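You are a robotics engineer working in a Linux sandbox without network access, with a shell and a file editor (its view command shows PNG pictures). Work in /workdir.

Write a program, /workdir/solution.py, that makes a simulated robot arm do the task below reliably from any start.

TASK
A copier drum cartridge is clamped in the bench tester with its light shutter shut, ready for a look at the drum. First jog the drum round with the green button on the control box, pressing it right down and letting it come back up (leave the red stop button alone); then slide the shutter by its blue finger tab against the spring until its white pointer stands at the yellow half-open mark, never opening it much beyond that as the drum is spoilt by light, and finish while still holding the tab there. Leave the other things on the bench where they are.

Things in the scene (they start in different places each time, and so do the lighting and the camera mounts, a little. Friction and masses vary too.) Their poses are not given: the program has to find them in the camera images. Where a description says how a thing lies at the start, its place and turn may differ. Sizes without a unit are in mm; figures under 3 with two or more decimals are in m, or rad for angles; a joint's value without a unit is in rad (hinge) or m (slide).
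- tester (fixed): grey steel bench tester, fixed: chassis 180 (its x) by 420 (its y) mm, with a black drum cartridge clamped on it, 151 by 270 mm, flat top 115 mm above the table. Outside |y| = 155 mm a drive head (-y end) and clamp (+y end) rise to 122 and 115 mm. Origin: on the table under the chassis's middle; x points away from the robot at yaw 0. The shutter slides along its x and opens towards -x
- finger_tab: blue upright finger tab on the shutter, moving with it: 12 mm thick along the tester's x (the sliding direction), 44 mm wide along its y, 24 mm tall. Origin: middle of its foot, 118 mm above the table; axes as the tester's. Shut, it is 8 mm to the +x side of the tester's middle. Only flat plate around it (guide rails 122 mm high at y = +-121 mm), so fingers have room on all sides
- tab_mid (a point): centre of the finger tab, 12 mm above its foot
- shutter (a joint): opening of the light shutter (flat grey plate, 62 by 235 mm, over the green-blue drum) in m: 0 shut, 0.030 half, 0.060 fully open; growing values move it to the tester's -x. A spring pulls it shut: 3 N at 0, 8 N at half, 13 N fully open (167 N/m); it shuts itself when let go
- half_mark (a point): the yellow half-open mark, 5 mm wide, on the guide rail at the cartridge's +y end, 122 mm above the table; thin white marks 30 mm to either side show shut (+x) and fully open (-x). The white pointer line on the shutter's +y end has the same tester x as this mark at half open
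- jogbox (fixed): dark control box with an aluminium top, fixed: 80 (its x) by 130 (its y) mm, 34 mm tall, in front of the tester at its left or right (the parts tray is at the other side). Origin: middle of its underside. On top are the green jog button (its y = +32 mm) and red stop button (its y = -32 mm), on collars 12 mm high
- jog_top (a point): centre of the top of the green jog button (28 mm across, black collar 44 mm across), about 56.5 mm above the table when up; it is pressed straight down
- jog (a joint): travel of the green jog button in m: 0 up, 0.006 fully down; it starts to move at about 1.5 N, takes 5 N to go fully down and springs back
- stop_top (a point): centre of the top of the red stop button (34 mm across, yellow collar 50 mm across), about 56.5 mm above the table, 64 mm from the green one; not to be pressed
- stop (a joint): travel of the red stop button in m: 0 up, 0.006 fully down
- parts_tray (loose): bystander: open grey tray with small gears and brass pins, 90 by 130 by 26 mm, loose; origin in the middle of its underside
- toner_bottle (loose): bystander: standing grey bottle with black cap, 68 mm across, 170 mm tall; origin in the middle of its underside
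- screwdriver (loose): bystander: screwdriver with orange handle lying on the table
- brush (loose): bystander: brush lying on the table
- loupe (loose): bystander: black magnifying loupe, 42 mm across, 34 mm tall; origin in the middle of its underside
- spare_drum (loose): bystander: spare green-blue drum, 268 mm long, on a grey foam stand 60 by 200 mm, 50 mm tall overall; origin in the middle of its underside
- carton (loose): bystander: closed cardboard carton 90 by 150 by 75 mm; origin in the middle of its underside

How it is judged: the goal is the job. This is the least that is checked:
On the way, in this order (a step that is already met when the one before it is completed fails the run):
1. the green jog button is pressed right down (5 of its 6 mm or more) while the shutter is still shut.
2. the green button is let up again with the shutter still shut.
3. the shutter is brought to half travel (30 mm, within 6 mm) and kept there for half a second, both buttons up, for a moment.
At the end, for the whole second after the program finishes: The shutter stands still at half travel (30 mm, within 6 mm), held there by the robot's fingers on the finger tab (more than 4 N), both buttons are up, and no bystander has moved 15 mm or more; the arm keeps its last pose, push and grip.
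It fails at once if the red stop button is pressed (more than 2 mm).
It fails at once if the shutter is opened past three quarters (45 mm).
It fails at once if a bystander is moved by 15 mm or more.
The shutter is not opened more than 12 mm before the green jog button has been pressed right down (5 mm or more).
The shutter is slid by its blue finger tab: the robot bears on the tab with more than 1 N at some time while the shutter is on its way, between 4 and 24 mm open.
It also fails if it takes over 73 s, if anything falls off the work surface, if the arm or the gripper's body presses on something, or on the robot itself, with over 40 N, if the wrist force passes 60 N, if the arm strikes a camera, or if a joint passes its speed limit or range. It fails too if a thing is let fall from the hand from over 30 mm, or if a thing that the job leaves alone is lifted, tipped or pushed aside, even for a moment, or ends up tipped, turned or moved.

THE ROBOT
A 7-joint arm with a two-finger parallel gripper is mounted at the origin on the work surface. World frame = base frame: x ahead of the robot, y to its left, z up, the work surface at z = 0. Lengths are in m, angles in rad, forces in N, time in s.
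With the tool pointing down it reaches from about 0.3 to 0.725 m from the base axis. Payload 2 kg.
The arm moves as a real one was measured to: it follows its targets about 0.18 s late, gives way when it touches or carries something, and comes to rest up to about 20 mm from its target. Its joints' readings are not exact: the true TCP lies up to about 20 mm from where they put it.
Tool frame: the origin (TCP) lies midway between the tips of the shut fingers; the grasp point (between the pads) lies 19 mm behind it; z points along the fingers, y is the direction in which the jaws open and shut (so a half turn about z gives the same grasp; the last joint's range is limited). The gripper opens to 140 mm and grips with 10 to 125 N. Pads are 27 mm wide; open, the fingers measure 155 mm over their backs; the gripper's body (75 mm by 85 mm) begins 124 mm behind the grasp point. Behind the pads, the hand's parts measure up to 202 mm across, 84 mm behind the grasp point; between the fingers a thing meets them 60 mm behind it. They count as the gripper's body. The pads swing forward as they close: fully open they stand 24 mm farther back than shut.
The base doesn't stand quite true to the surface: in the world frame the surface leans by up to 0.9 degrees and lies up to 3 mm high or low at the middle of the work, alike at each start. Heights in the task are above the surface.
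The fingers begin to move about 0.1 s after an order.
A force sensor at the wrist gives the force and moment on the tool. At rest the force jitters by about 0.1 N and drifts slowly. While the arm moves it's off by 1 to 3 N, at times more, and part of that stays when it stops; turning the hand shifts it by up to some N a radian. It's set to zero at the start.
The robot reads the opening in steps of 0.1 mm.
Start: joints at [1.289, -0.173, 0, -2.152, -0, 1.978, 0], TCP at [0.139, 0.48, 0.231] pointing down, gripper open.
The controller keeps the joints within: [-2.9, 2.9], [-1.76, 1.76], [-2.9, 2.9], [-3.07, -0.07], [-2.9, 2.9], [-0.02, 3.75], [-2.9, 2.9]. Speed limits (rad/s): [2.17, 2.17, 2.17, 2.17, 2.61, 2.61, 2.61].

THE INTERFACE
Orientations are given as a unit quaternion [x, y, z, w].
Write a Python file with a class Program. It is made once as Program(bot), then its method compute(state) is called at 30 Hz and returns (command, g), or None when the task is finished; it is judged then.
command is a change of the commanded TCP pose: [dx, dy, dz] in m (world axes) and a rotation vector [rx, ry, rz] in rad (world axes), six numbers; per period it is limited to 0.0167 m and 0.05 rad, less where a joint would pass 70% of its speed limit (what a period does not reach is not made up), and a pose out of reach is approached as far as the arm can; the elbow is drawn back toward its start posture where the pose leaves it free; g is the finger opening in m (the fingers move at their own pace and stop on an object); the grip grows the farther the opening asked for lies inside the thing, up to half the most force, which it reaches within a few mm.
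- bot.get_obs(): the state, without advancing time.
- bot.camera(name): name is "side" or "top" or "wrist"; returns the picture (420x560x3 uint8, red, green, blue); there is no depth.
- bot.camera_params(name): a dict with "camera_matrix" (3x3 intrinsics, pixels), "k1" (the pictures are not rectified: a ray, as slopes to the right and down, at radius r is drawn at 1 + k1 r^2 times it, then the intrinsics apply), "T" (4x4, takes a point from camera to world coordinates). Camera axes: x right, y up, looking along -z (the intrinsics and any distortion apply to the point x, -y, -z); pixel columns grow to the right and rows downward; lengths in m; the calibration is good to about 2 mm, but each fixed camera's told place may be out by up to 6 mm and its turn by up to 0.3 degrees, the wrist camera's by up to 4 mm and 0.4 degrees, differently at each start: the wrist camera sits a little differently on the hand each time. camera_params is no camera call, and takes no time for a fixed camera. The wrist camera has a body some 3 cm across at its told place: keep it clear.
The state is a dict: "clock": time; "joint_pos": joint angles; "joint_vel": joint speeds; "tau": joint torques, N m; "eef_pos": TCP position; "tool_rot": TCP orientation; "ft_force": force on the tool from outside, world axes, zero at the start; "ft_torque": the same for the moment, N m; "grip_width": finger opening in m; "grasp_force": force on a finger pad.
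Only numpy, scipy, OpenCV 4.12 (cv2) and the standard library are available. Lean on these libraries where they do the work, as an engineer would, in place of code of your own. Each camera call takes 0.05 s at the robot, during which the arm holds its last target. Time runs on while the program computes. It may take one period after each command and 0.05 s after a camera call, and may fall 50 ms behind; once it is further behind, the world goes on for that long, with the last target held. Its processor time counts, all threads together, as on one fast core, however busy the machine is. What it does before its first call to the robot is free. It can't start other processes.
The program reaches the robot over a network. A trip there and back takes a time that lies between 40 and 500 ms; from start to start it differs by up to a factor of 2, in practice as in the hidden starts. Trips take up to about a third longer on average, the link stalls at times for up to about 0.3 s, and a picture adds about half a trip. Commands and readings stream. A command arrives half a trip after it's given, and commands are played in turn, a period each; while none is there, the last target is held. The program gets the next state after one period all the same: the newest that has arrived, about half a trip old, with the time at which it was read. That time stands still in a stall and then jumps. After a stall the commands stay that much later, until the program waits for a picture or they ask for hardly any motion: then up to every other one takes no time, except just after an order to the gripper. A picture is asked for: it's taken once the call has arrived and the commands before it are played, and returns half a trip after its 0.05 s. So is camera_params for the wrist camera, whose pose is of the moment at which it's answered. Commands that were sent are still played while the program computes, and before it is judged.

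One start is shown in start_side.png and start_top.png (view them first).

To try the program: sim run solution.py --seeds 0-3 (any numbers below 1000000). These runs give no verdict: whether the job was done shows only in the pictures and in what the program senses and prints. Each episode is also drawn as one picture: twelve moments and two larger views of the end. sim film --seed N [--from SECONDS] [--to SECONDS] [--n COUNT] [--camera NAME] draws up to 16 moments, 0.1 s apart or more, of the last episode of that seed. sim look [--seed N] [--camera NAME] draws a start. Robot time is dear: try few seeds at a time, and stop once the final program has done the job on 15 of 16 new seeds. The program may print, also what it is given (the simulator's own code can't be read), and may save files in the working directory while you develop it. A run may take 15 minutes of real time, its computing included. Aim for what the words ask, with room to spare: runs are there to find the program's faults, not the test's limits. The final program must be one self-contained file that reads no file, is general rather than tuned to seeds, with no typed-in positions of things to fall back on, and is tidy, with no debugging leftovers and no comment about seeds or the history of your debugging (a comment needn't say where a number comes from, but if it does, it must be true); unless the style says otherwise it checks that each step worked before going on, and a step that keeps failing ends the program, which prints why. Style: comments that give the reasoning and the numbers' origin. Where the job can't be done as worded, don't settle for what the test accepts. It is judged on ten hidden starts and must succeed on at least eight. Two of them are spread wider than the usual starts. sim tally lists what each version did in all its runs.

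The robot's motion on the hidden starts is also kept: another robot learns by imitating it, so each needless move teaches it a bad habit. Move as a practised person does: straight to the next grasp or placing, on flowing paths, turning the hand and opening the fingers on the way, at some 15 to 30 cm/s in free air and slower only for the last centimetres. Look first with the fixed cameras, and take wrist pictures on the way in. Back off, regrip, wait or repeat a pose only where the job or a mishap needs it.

View /workdir/start_side.png

View /workdir/start_top.png

```bash
cd /workdir; ls -la; sim --help; sim run --help; sim look --help; sim film --help; nproc; python3 -c "import cv2,scipy;print(cv2.__version__,scipy.__version__)"
```

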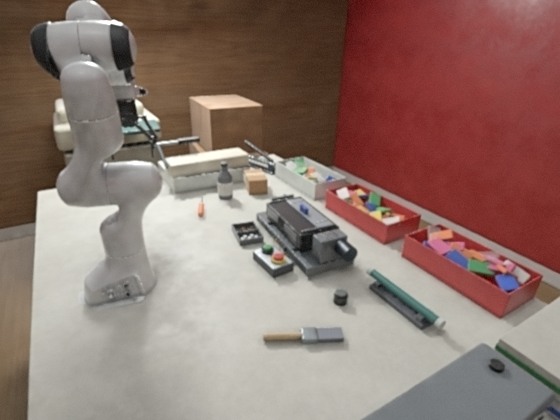

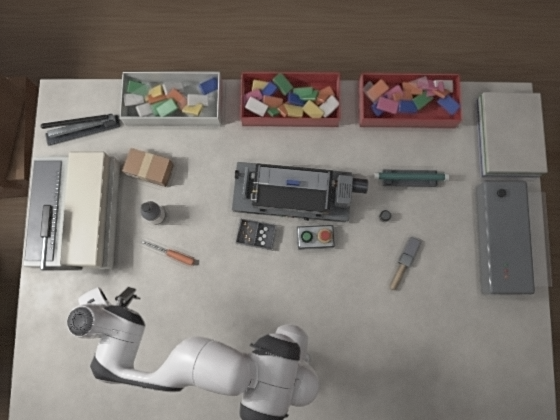

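```text
total 596
drwxr-xr-x  3 agent agent   4096 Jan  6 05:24 .
drwxr-xr-x 23 root  root    4096 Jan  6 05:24 ..
drwxr-xr-x  2 agent agent   4096 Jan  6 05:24 pics
-rw-r--r--  1 agent agent 302978 Jan  1  1970 start_side.png
-rw-r--r--  1 agent agent 292128 Jan  1  1970 start_top.png
usage: sim [-h] {run,look,film,tally} ...

positional arguments:
  {run,look,film,tally}

options:
  -h, --help            show this help message and exit
usage: sim run [-h] [--seeds SEEDS] [--film] program

positional arguments:
  program

options:
  -h, --help     show this help message and exit
  --seeds SEEDS
  --film
usage: sim look [-h] [--seed SEED] [--camera CAMERA]

options:
  -h, --help       show this help message and exit
  --seed SEED
  --camera CAMERA
usage: sim film [-h] [--seed SEED] [--from START] [--to STOP] [--n N]
                [--camera CAMERA]

options:
  -h, --help       show this help message and exit
  --seed SEED
  --from START
  --to STOP
  --n N
  --camera CAMERA
4
4.12.0 1.16.1
```

```bash
cd /workdir; for s in 0 1 2 3; do sim look --seed $s; done; sim look --seed 0 --camera wrist; sim look --seed 0 --camera top; ls pics; sim tally
```

```text
picture: /workdir/pics/look_1.png
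picture: /workdir/pics/look_2.png
picture: /workdir/pics/look_3.png
picture: /workdir/pics/look_4.png
picture: /workdir/pics/look_5.png
picture: /workdir/pics/look_6.png
look_1.png
look_2.png
look_3.png
look_4.png
look_5.png
look_6.png
no runs yet
```

View /workdir/pics/look_1.png

View /workdir/pics/look_5.png

View /workdir/pics/look_6.png

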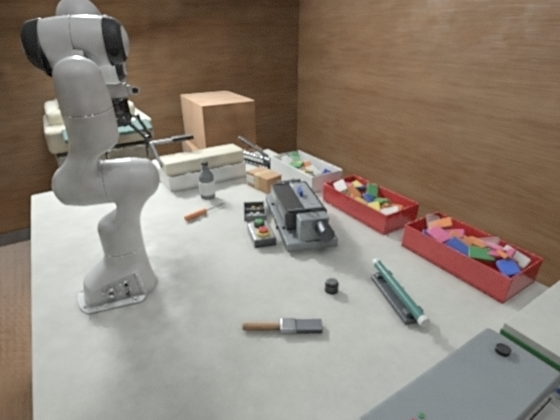

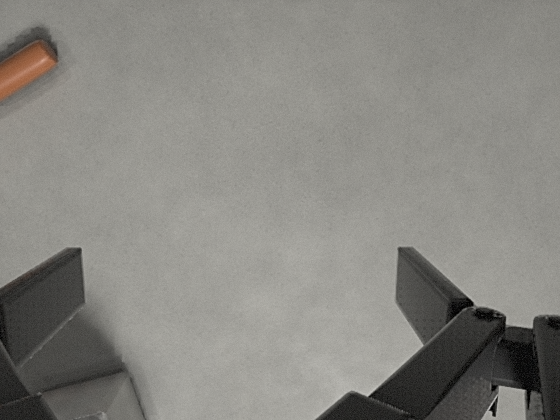

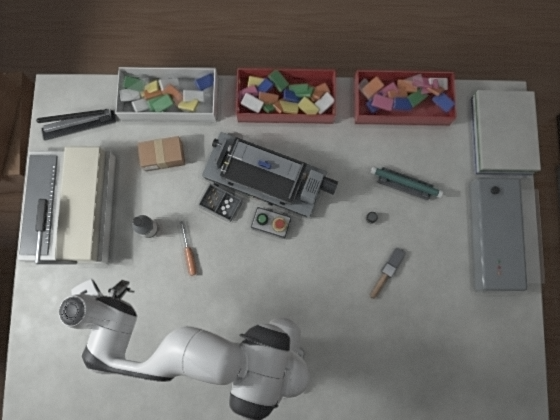

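```bash
cd /workdir; mkdir -p d; cat > probe0.py <<'E'
import numpy as np, pickle, glob, time
np.set_printoptions(precision=4,suppress=True,linewidth=150)
class Program:
    def __init__(s,bot): s.bot=bot
    def compute(s,st):
        b=s.bot; D={'st':st}
        for n in ('top','side','wrist'):
            D[n]=b.camera(n); D[n+'_p']=b.camera_params(n)
            print(n,b.get_obs()['clock'])
        i=len(glob.glob('d/start*.pkl'))
        pickle.dump(D,open('d/start%02d.pkl'%i,'wb'))
        if i==0: print({k:v for k,v in D.items() if k.endswith('_p') or k=='st'})
        return None
E
sim run probe0.py --seeds 0-0; ls d;  sim run probe0.py --seeds 1-7; ls d
```

```text
seed 0: ran (2.78 s)
  peaks (forces smoothed over 0.04 s; joint_speed as a share of its limit): {'wrist_N': 0.04, 'joint_speed': 0.0}
  printed:
    top 0.2667
    side 0.7
    wrist 1.3667
    {'st': {'clock': 0.0, 'joint_pos': array([ 1.289 , -0.1684,  0.    , -2.1512, -0.    ,  1.9785,  0.    ]), 'joint_vel': array([-0.0036, -0.0016, -0.0029, -0.0003,  0.0014,  0.0054,  0.0008]), 'tau': array([ -0.2175, -26.5152,  -0.4514,  24.1714,   0.6427,   2.6063,  -0.0279]), 'eef_pos': array([0.139 , 0.4801, 0.229 ]), 'tool_rot': array([ 0.7994,  0.6008, -0.0017,  0.0013]), 'ft_force': array([0., 0., 0.]), 'ft_torque': array([-0.0014, -0.0009, -0.0021]), 'grasp_force': 0.0, 'grip_width': 0.139932}, 'top_p': {'camera_matrix': array([[551.3867,   0.    , 281.3608],
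           [  0.    , 551.3867, 208.544 ],
           [  0.    ,   0.    ,   1.    ]]), 'k1': -0.05092191549463362, 'T': array([[ 0.0109,  0.9842, -0.1765,  0.1545],
           [-0.9999,  0.0097, -0.0077, -0.0276],
           [-0.0059,  0.1766,  0.9843,  1.9811],
           [ 0.    ,  0.    ,  0.    ,  1.    ]])}, 'side_p': {'camera_matrix': array([[356.1932,   0.    , 276.3001],
           [  0.    , 356.1932, 213.9188],
           [  0.    ,   0.    ,   1.    ]]), 'k1': -0.03483215908446773, 'T': array([[ 0.8497,  0.2579, -0.4599, -0.071 ],
           [-0.5268,  0.3778, -0.7614, -0.9533],
           [-0.0226,  0.8892,  0.4569,  0.6613],
           [ 0.    ,  0.    ,  0.    ,  1.    ]])}, 'wrist_p': {'camera_matrix': array([[463.5219,   0.    , 275.8955],
           [  0.    , 463.5219, 213.7597],
           [  0.    ,   0.    ,   1.    ]]), 'k1': -0.016579886898129743, 'T': array([[-0.9605, -0.2728, -0.0546,  0.1033],
           [ 0.2783, -0.9422, -0.1869,  0.4217],
           [-0.0004, -0.1947,  0.9809,  0.453 ],
           [ 0.    ,  0.    ,  0.    ,  1.    ]])}}
1 run
start00.pkl
seed 1: ran (2.74 s)
  peaks (forces smoothed over 0.04 s; joint_speed as a share of its limit): {'wrist_N': 0.04, 'joint_speed': 0.0}
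  printed:
    top 0.3
    side 0.6417
    wrist 1.325
seed 2: ran (2.79 s)
  peaks (forces smoothed over 0.04 s; joint_speed as a share of its limit): {'wrist_N': 0.04, 'joint_speed': 0.0}
  printed:
    top 0.3
    side 0.7083
    wrist 1.375
seed 3: ran (3.37 s)
  peaks (forces smoothed over 0.04 s; joint_speed as a share of its limit): {'wrist_N': 0.04, 'joint_speed': 0.0}
  printed:
    top 0.4083
    side 0.9083
    wrist 1.9083
seed 4: ran (2.89 s)
  peaks (forces smoothed over 0.04 s; joint_speed as a share of its limit): {'wrist_N': 0.04, 'joint_speed': 0.0}
  printed:
    top 0.3167
    side 0.7917
    wrist 1.4667
seed 5: ran (3.55 s)
  peaks (forces smoothed over 0.04 s; joint_speed as a share of its limit): {'wrist_N': 0.04, 'joint_speed': 0.0}
  printed:
    top 0.5167
    side 1.1083
    wrist 2.075
seed 6: ran (2.68 s)
  peaks (forces smoothed over 0.04 s; joint_speed as a share of its limit): {'wrist_N': 0.04, 'joint_speed': 0.0}
  printed:
    top 0.2333
    side 0.6
    wrist 1.2833
seed 7: ran (3.07 s)
  peaks (forces smoothed over 0.04 s; joint_speed as a share of its limit): {'wrist_N': 0.04, 'joint_speed': 0.0}
  printed:
    top 0.375
    side 0.85
    wrist 1.5917
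7 run
start00.pkl
start01.pkl
start02.pkl
start03.pkl
start04.pkl
start05.pkl
start06.pkl
start07.pkl
```

```bash
cd /workdir; cat > v.py <<'E'
import numpy as np,pickle,cv2,glob
from scipy.spatial.transform import Rotation as R
np.set_printoptions(precision=4,suppress=True,linewidth=150)
def proj(p,P):
    T=p['T'];c=(np.atleast_2d(P)-T[:3,3])@T[:3,:3]
    x=c[:,0]/-c[:,2];y=-c[:,1]/-c[:,2];f=1+p['k1']*(x*x+y*y);K=p['camera_matrix']
    return np.c_[K[0,0]*x*f+K[0,2],K[1,1]*y*f+K[1,2]]
def ortho(im,p,z,x0=.25,x1=.85,y0=-.35,y1=.35,s=.001):
    X,Y=np.meshgrid(np.arange(x1,x0,-s),np.arange(y1,y0,-s),indexing='ij')
    uv=proj(p,np.c_[X.ravel(),Y.ravel(),np.full(X.size,z)]).reshape(*X.shape,2).astype('f')
    return cv2.remap(im,uv[...,0],uv[...,1],cv2.INTER_CUBIC)
if __name__=='__main__':
    o=[];o2=[]
    for f in sorted(glob.glob('d/start*.pkl')):
        D=pickle.load(open(f,'rb'));o.append(ortho(D['top'],D['top_p'],.12,s=.0014)); o2.append(cv2.resize(D['side'][140:320,200:400],None,fx=2.5,fy=2.5,interpolation=cv2.INTER_CUBIC))
        st=D['st'];Rt=R.from_quat(st['tool_rot']).as_matrix();T=D['wrist_p']['T']
        print(Rt.T@(T[:3,3]-st['eef_pos']),R.from_matrix(Rt.T@T[:3,:3]).as_euler('xyz',degrees=True),D['wrist_p']['camera_matrix'][0],D['top_p']['T'][:3,3])
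    print(Rt,Rt.T@T[:3,:3])
    cv2.imwrite('a.png',np.vstack([np.hstack(o[:4]),np.hstack(o[4:8])])[...,::-1])
    cv2.imwrite('b.png',np.vstack([np.hstack(o2[:4]),np.hstack(o2[4:8])])[...,::-1])
E
python3 v.py
```

View /workdir/a.png

View /workdir/b.png

```text
[-0.0669 -0.018  -0.2238] [168.5297  -0.0256 -89.9899] [463.5219   0.     275.8955] [ 0.1545 -0.0276  1.9811]
[-0.0669 -0.018  -0.2238] [168.5298  -0.0257 -89.9896] [463.5219   0.     275.8955] [ 0.1537 -0.0068  1.9632]
[-0.0669 -0.018  -0.2238] [168.5301  -0.0255 -89.9894] [463.5219   0.     275.8955] [ 0.1516 -0.0355  1.9642]
[-0.0669 -0.018  -0.2238] [168.5299  -0.0259 -89.9899] [463.5219   0.     275.8955] [ 0.1807 -0.0393  1.9969]
[-0.0669 -0.018  -0.2238] [168.53    -0.0257 -89.9894] [463.5219   0.     275.8955] [ 0.1706 -0.0362  1.9866]
[-0.0669 -0.018  -0.2238] [168.5302  -0.0255 -89.9898] [463.5219   0.     275.8955] [ 0.1494 -0.0229  1.9613]
[-0.0669 -0.018  -0.2238] [168.5296  -0.0258 -89.9894] [463.5219   0.     275.8955] [ 0.1578 -0.028   1.9945]
[-0.0669 -0.018  -0.2238] [168.5294  -0.0257 -89.9898] [463.5219   0.     275.8955] [ 0.1387 -0.0277  1.9716]
[[ 0.2781  0.9606 -0.0012]
 [ 0.9605 -0.2781 -0.0041]
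 [-0.0043 -0.     -1.    ]] [[ 0.0002 -0.98   -0.1989]
 [-1.     -0.0001 -0.0005]
 [ 0.0004  0.1989 -0.98  ]]
```

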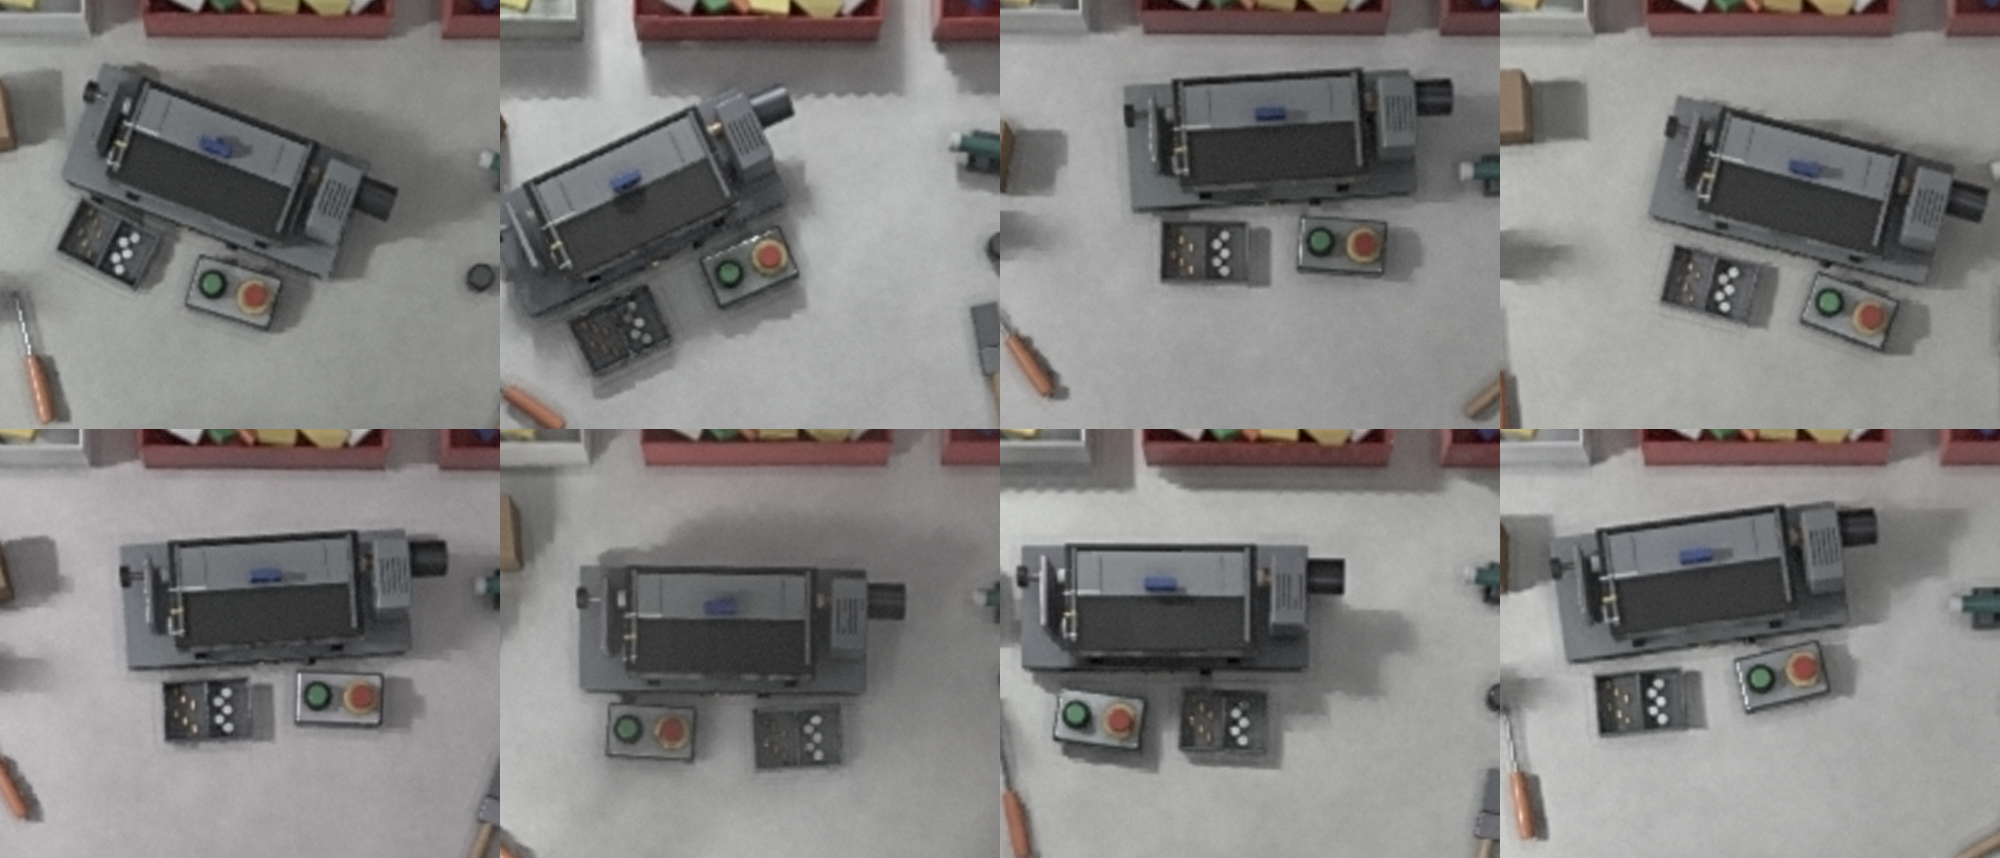

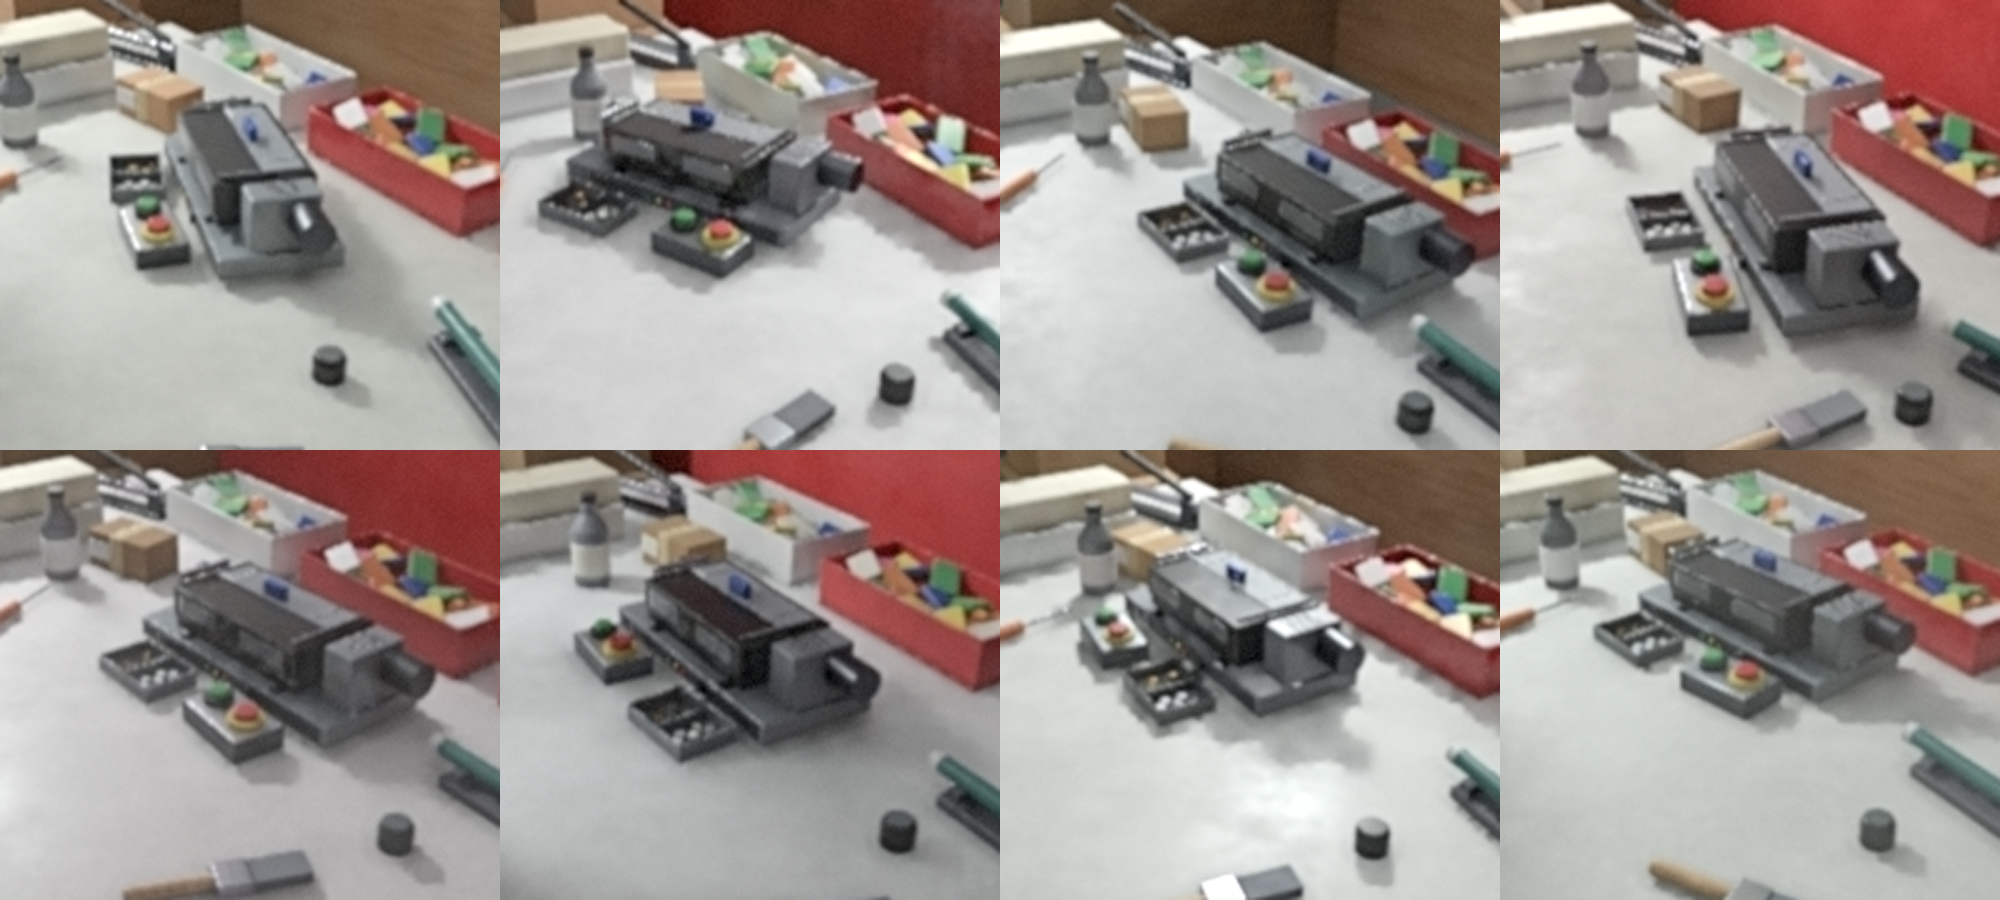

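```bash
cd /workdir; cat > c.py <<'E'
from v import *
# colour statistics in the top view
for f in sorted(glob.glob('d/start*.pkl')):
    D=pickle.load(open(f,'rb'))
    out=[]
    for name,z in (('b',.135),('g',.0565),('r',.0565)):
        o=ortho(D['top'],D['top_p'],z,x0=.3,x1=.7,y0=-.25,y1=.25).astype('f')
        r,g,b=o[...,0],o[...,1],o[...,2]
        s={'b':b-np.maximum(r,g),'g':g-np.maximum(r,b),'r':r-np.maximum(g,b)}[name]
        s=cv2.GaussianBlur(s,(0,0),4);i,j=np.unravel_index(s.argmax(),s.shape)
        out.append(f"{name} {.7-i*.001:.3f} {.25-j*.001:.3f} {o[i,j]} {cv2.cvtColor(o[i:i+1,j:j+1].astype('u1'),cv2.COLOR_RGB2HSV)[0,0]}")
    print(*out,sep=' | ')
E
python3 c.py
```

```text
b 0.641 0.048 [ 66.  78. 112.] [112 105 112] | g 0.464 0.057 [ 82. 116.  89.] [ 66  75 116] | r 0.446 -0.005 [133.  70.  67.] [  1 127 133]
b 0.596 0.173 [ 84.  96. 130.] [112  90 130] | g 0.478 0.031 [ 85. 115.  90.] [ 65  67 115] | r 0.505 -0.028 [146.  76.  73.] [  1 128 146]
b 0.688 -0.026 [59. 67. 95.] [113  97  95] | g 0.526 -0.100 [70. 99. 75.] [65 75 99] | r 0.521 -0.163 [108.  55.  53.] [  1 130 108]
b 0.611 -0.077 [ 65.  75. 105.] [113  97 105] | g 0.437 -0.113 [ 88. 126.  95.] [ 66  77 126] | r 0.415 -0.172 [130.  70.  67.] [  1 124 130]
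b 0.643 -0.020 [ 69.  79. 110.] [113  95 110] | g 0.489 -0.096 [ 81. 113.  88.] [ 67  72 113] | r 0.486 -0.159 [125.  65.  63.] [  1 126 125]
b 0.597 0.040 [63. 69. 94.] [114  84  94] | g 0.441 0.179 [ 78. 100.  81.] [ 64  56 100] | r 0.437 0.115 [108.  67.  64.] [  2 104 108]
b 0.631 0.126 [ 85.  96. 132.] [113  91 132] | g 0.461 0.250 [ 97. 132. 104.] [ 66  68 132] | r 0.453 0.191 [139.  75.  73.] [  1 121 139]
b 0.670 0.075 [ 76.  89. 127.] [112 102 127] | g 0.514 -0.013 [ 93. 132. 102.] [ 67  75 132] | r 0.529 -0.076 [143.  72.  69.] [  1 132 143]
```

```bash
cd /workdir; cat > probe1.py <<'E'
import numpy as np, pickle, glob, cv2
from scipy.spatial.transform import Rotation as R, Slerp
np.set_printoptions(precision=4,suppress=True,linewidth=150)
def proj(p,P):
    T=p['T'];c=(np.atleast_2d(P)-T[:3,3])@T[:3,:3]
    x=c[:,0]/-c[:,2];y=-c[:,1]/-c[:,2];f=1+p['k1']*(x*x+y*y);K=p['camera_matrix']
    return np.c_[K[0,0]*x*f+K[0,2],K[1,1]*y*f+K[1,2]]
def ortho(im,p,z,x0=.3,x1=.73,y0=-.28,y1=.28,s=.002):
    X,Y=np.meshgrid(np.arange(x1,x0,-s),np.arange(y1,y0,-s),indexing='ij')
    uv=proj(p,np.c_[X.ravel(),Y.ravel(),np.full(X.size,z)]).reshape(*X.shape,2).astype('f')
    return cv2.remap(im,uv[...,0],uv[...,1],cv2.INTER_CUBIC),X,Y
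def down(yaw): return R.from_euler('z',yaw)*R.from_euler('x',np.pi)
class Program:
    def __init__(s,bot): s.bot=bot; s.gen=None; s.log=[]; s.pics=[]; s.g=.14
    def compute(s,st):
        s.st=st
        if s.gen is None:
            s.p=st['eef_pos'].copy(); s.R=R.from_quat(st['tool_rot']); s.gen=s.run()
        try: p,Rr=next(s.gen)
        except StopIteration:
            pickle.dump((s.log,s.pics),open('d/p1_%02d.pkl'%len(glob.glob('d/p1_*')),'wb')); return None
        c=np.r_[p-s.p,(Rr*s.R.inv()).as_rotvec()]; s.p=p.copy(); s.R=Rr
        s.log.append((st,p.copy(),Rr.as_quat(),s.g))
        return c,s.g
    def move(s,p,Rr,T):
        p0=s.p.copy(); sl=Slerp([0,1],R.concatenate([s.R,Rr])); n=int(T*30)
        for i in range(1,n+1):
            u=i/n;u=u**3*(10-15*u+6*u*u); yield p0+(p-p0)*u, sl(min(u,1))
    def wait(s,T):
        for i in range(int(T*30)): yield s.p,s.R
    def pic(s,n):
        im=s.bot.camera(n); st=s.bot.get_obs(); p=s.bot.camera_params(n); s.pics.append((n,im,p,st,len(s.log))); return im,p
    def fix(s,goal,T=.6):
        e=goal-s.st['eef_pos']; print('err',e,s.st['ft_force'])
        yield from s.move(s.p+e,s.R,T); yield from s.wait(.8); print(' ->',goal-s.st['eef_pos'])
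    def run(s):
        im,p=s.pic('top'); P={}
        for name,z in (('b',.135),('g',.0565),('r',.0565)):
            o,X,Y=ortho(im,p,z); o=o.astype('f'); r,g,b=o[...,0],o[...,1],o[...,2]
            q={'b':b-np.maximum(r,g),'g':g-np.maximum(r,b),'r':r-np.maximum(g,b)}[name]
            q=cv2.GaussianBlur(q,(0,0),2);i=np.unravel_index(q.argmax(),q.shape); P[name]=np.array([X[i],Y[i],z])
        d=P['g']-P['r']; yaw=np.arctan2(-d[0],d[1]); print(P,yaw)
        s.g=0
        G=P['g']+[0,0,.15]
        yield from s.move(G,down(yaw),3); yield from s.wait(1); s.pic('wrist')
        G=P['g']+[0,0,.06]
        yield from s.move(G,down(yaw),1); yield from s.wait(1); s.pic('wrist')
        yield from s.fix(G); s.pic('wrist'); s.pic('side')
        f0=s.st['ft_force'].copy()
        for i in range(150):
            if (s.st['ft_force']-f0)[2]>10: break
            yield s.p-[0,0,.0008],s.R
        yield from s.wait(.7); s.pic('wrist');s.pic('side')
        yield from s.move(np.r_[s.p[:2],.2],s.R,1.2)
        s.g=.075
        G=P['b']+[0,0,.06]
        yield from s.move(G,s.R,1.5); yield from s.wait(1); s.pic('wrist')
        yield from s.fix(G); s.pic('wrist')
        G=P['b']+[0,0,.02]
        yield from s.move(s.p-[0,0,.04],s.R,1);yield from s.wait(1); s.pic('wrist');s.pic('side')
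        s.g=.045
        yield from s.move(s.p-[.03,0,0],s.R,1.5);yield from s.wait(1); s.pic('wrist')
E
sim run probe1.py --seeds 2-3
cat > pl.py <<'E'
from v import *
import sys
log,pics=pickle.load(open(sys.argv[1],'rb'))[:2]
ims=[p[1] for p in pics if p[0]!='top']
while len(ims)%3: ims.append(ims[0]*0)
cv2.imwrite('a.png',np.vstack([np.hstack(ims[i:i+3]) for i in range(0,len(ims),3)])[...,::-1])
E
python3 pl.py d/p1_00.pkl; python3 -c "import matplotlib"
```

View /workdir/a.png

```text
seed 2: ran (29.97 s)
  peaks (forces smoothed over 0.04 s; joint_speed as a share of its limit): {'wrist_N': 14.45, 'joint_speed': 0.35}
  printed:
    {'b': array([ 0.688, -0.026,  0.135]), 'g': array([ 0.526 , -0.1   ,  0.0565]), 'r': array([ 0.522 , -0.164 ,  0.0565])} -0.06241880999595735
    err [0.0037 0.0024 0.002 ] [-0.2717 -0.2466  0.0398]
     -> [ 0.0028 -0.0011  0.0023]
    err [-0.0015 -0.0001  0.0038] [-0.2505  0.0107 -0.107 ]
     -> [-0.0016  0.0002  0.0016]
seed 3: ran (33.12 s)
  peaks (forces smoothed over 0.04 s; joint_speed as a share of its limit): {'wrist_N': 19.99, 'joint_speed': 0.37}
  printed:
    {'b': array([ 0.612, -0.076,  0.135]), 'g': array([ 0.436 , -0.112 ,  0.0565]), 'r': array([ 0.416 , -0.172 ,  0.0565])} -0.3217505543966422
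    err [0.0042 0.0019 0.0001] [-0.2096 -0.4442 -0.2606]
     -> [ 0.0024 -0.0011 -0.0011]
    err [-0.0013  0.003   0.0042] [-0.0595 -0.2419 -0.3194]
     -> [-0.0019 -0.0005  0.0017]
seed 2 drawn, picture: /workdir/pics/film_10_2.png
seed 3 drawn, picture: /workdir/pics/film_10_3.png
2 run
Traceback (most recent call last):
  File "<string>", line 1, in <module>
    import matplotlib
ModuleNotFoundError: No module named 'matplotlib'
```

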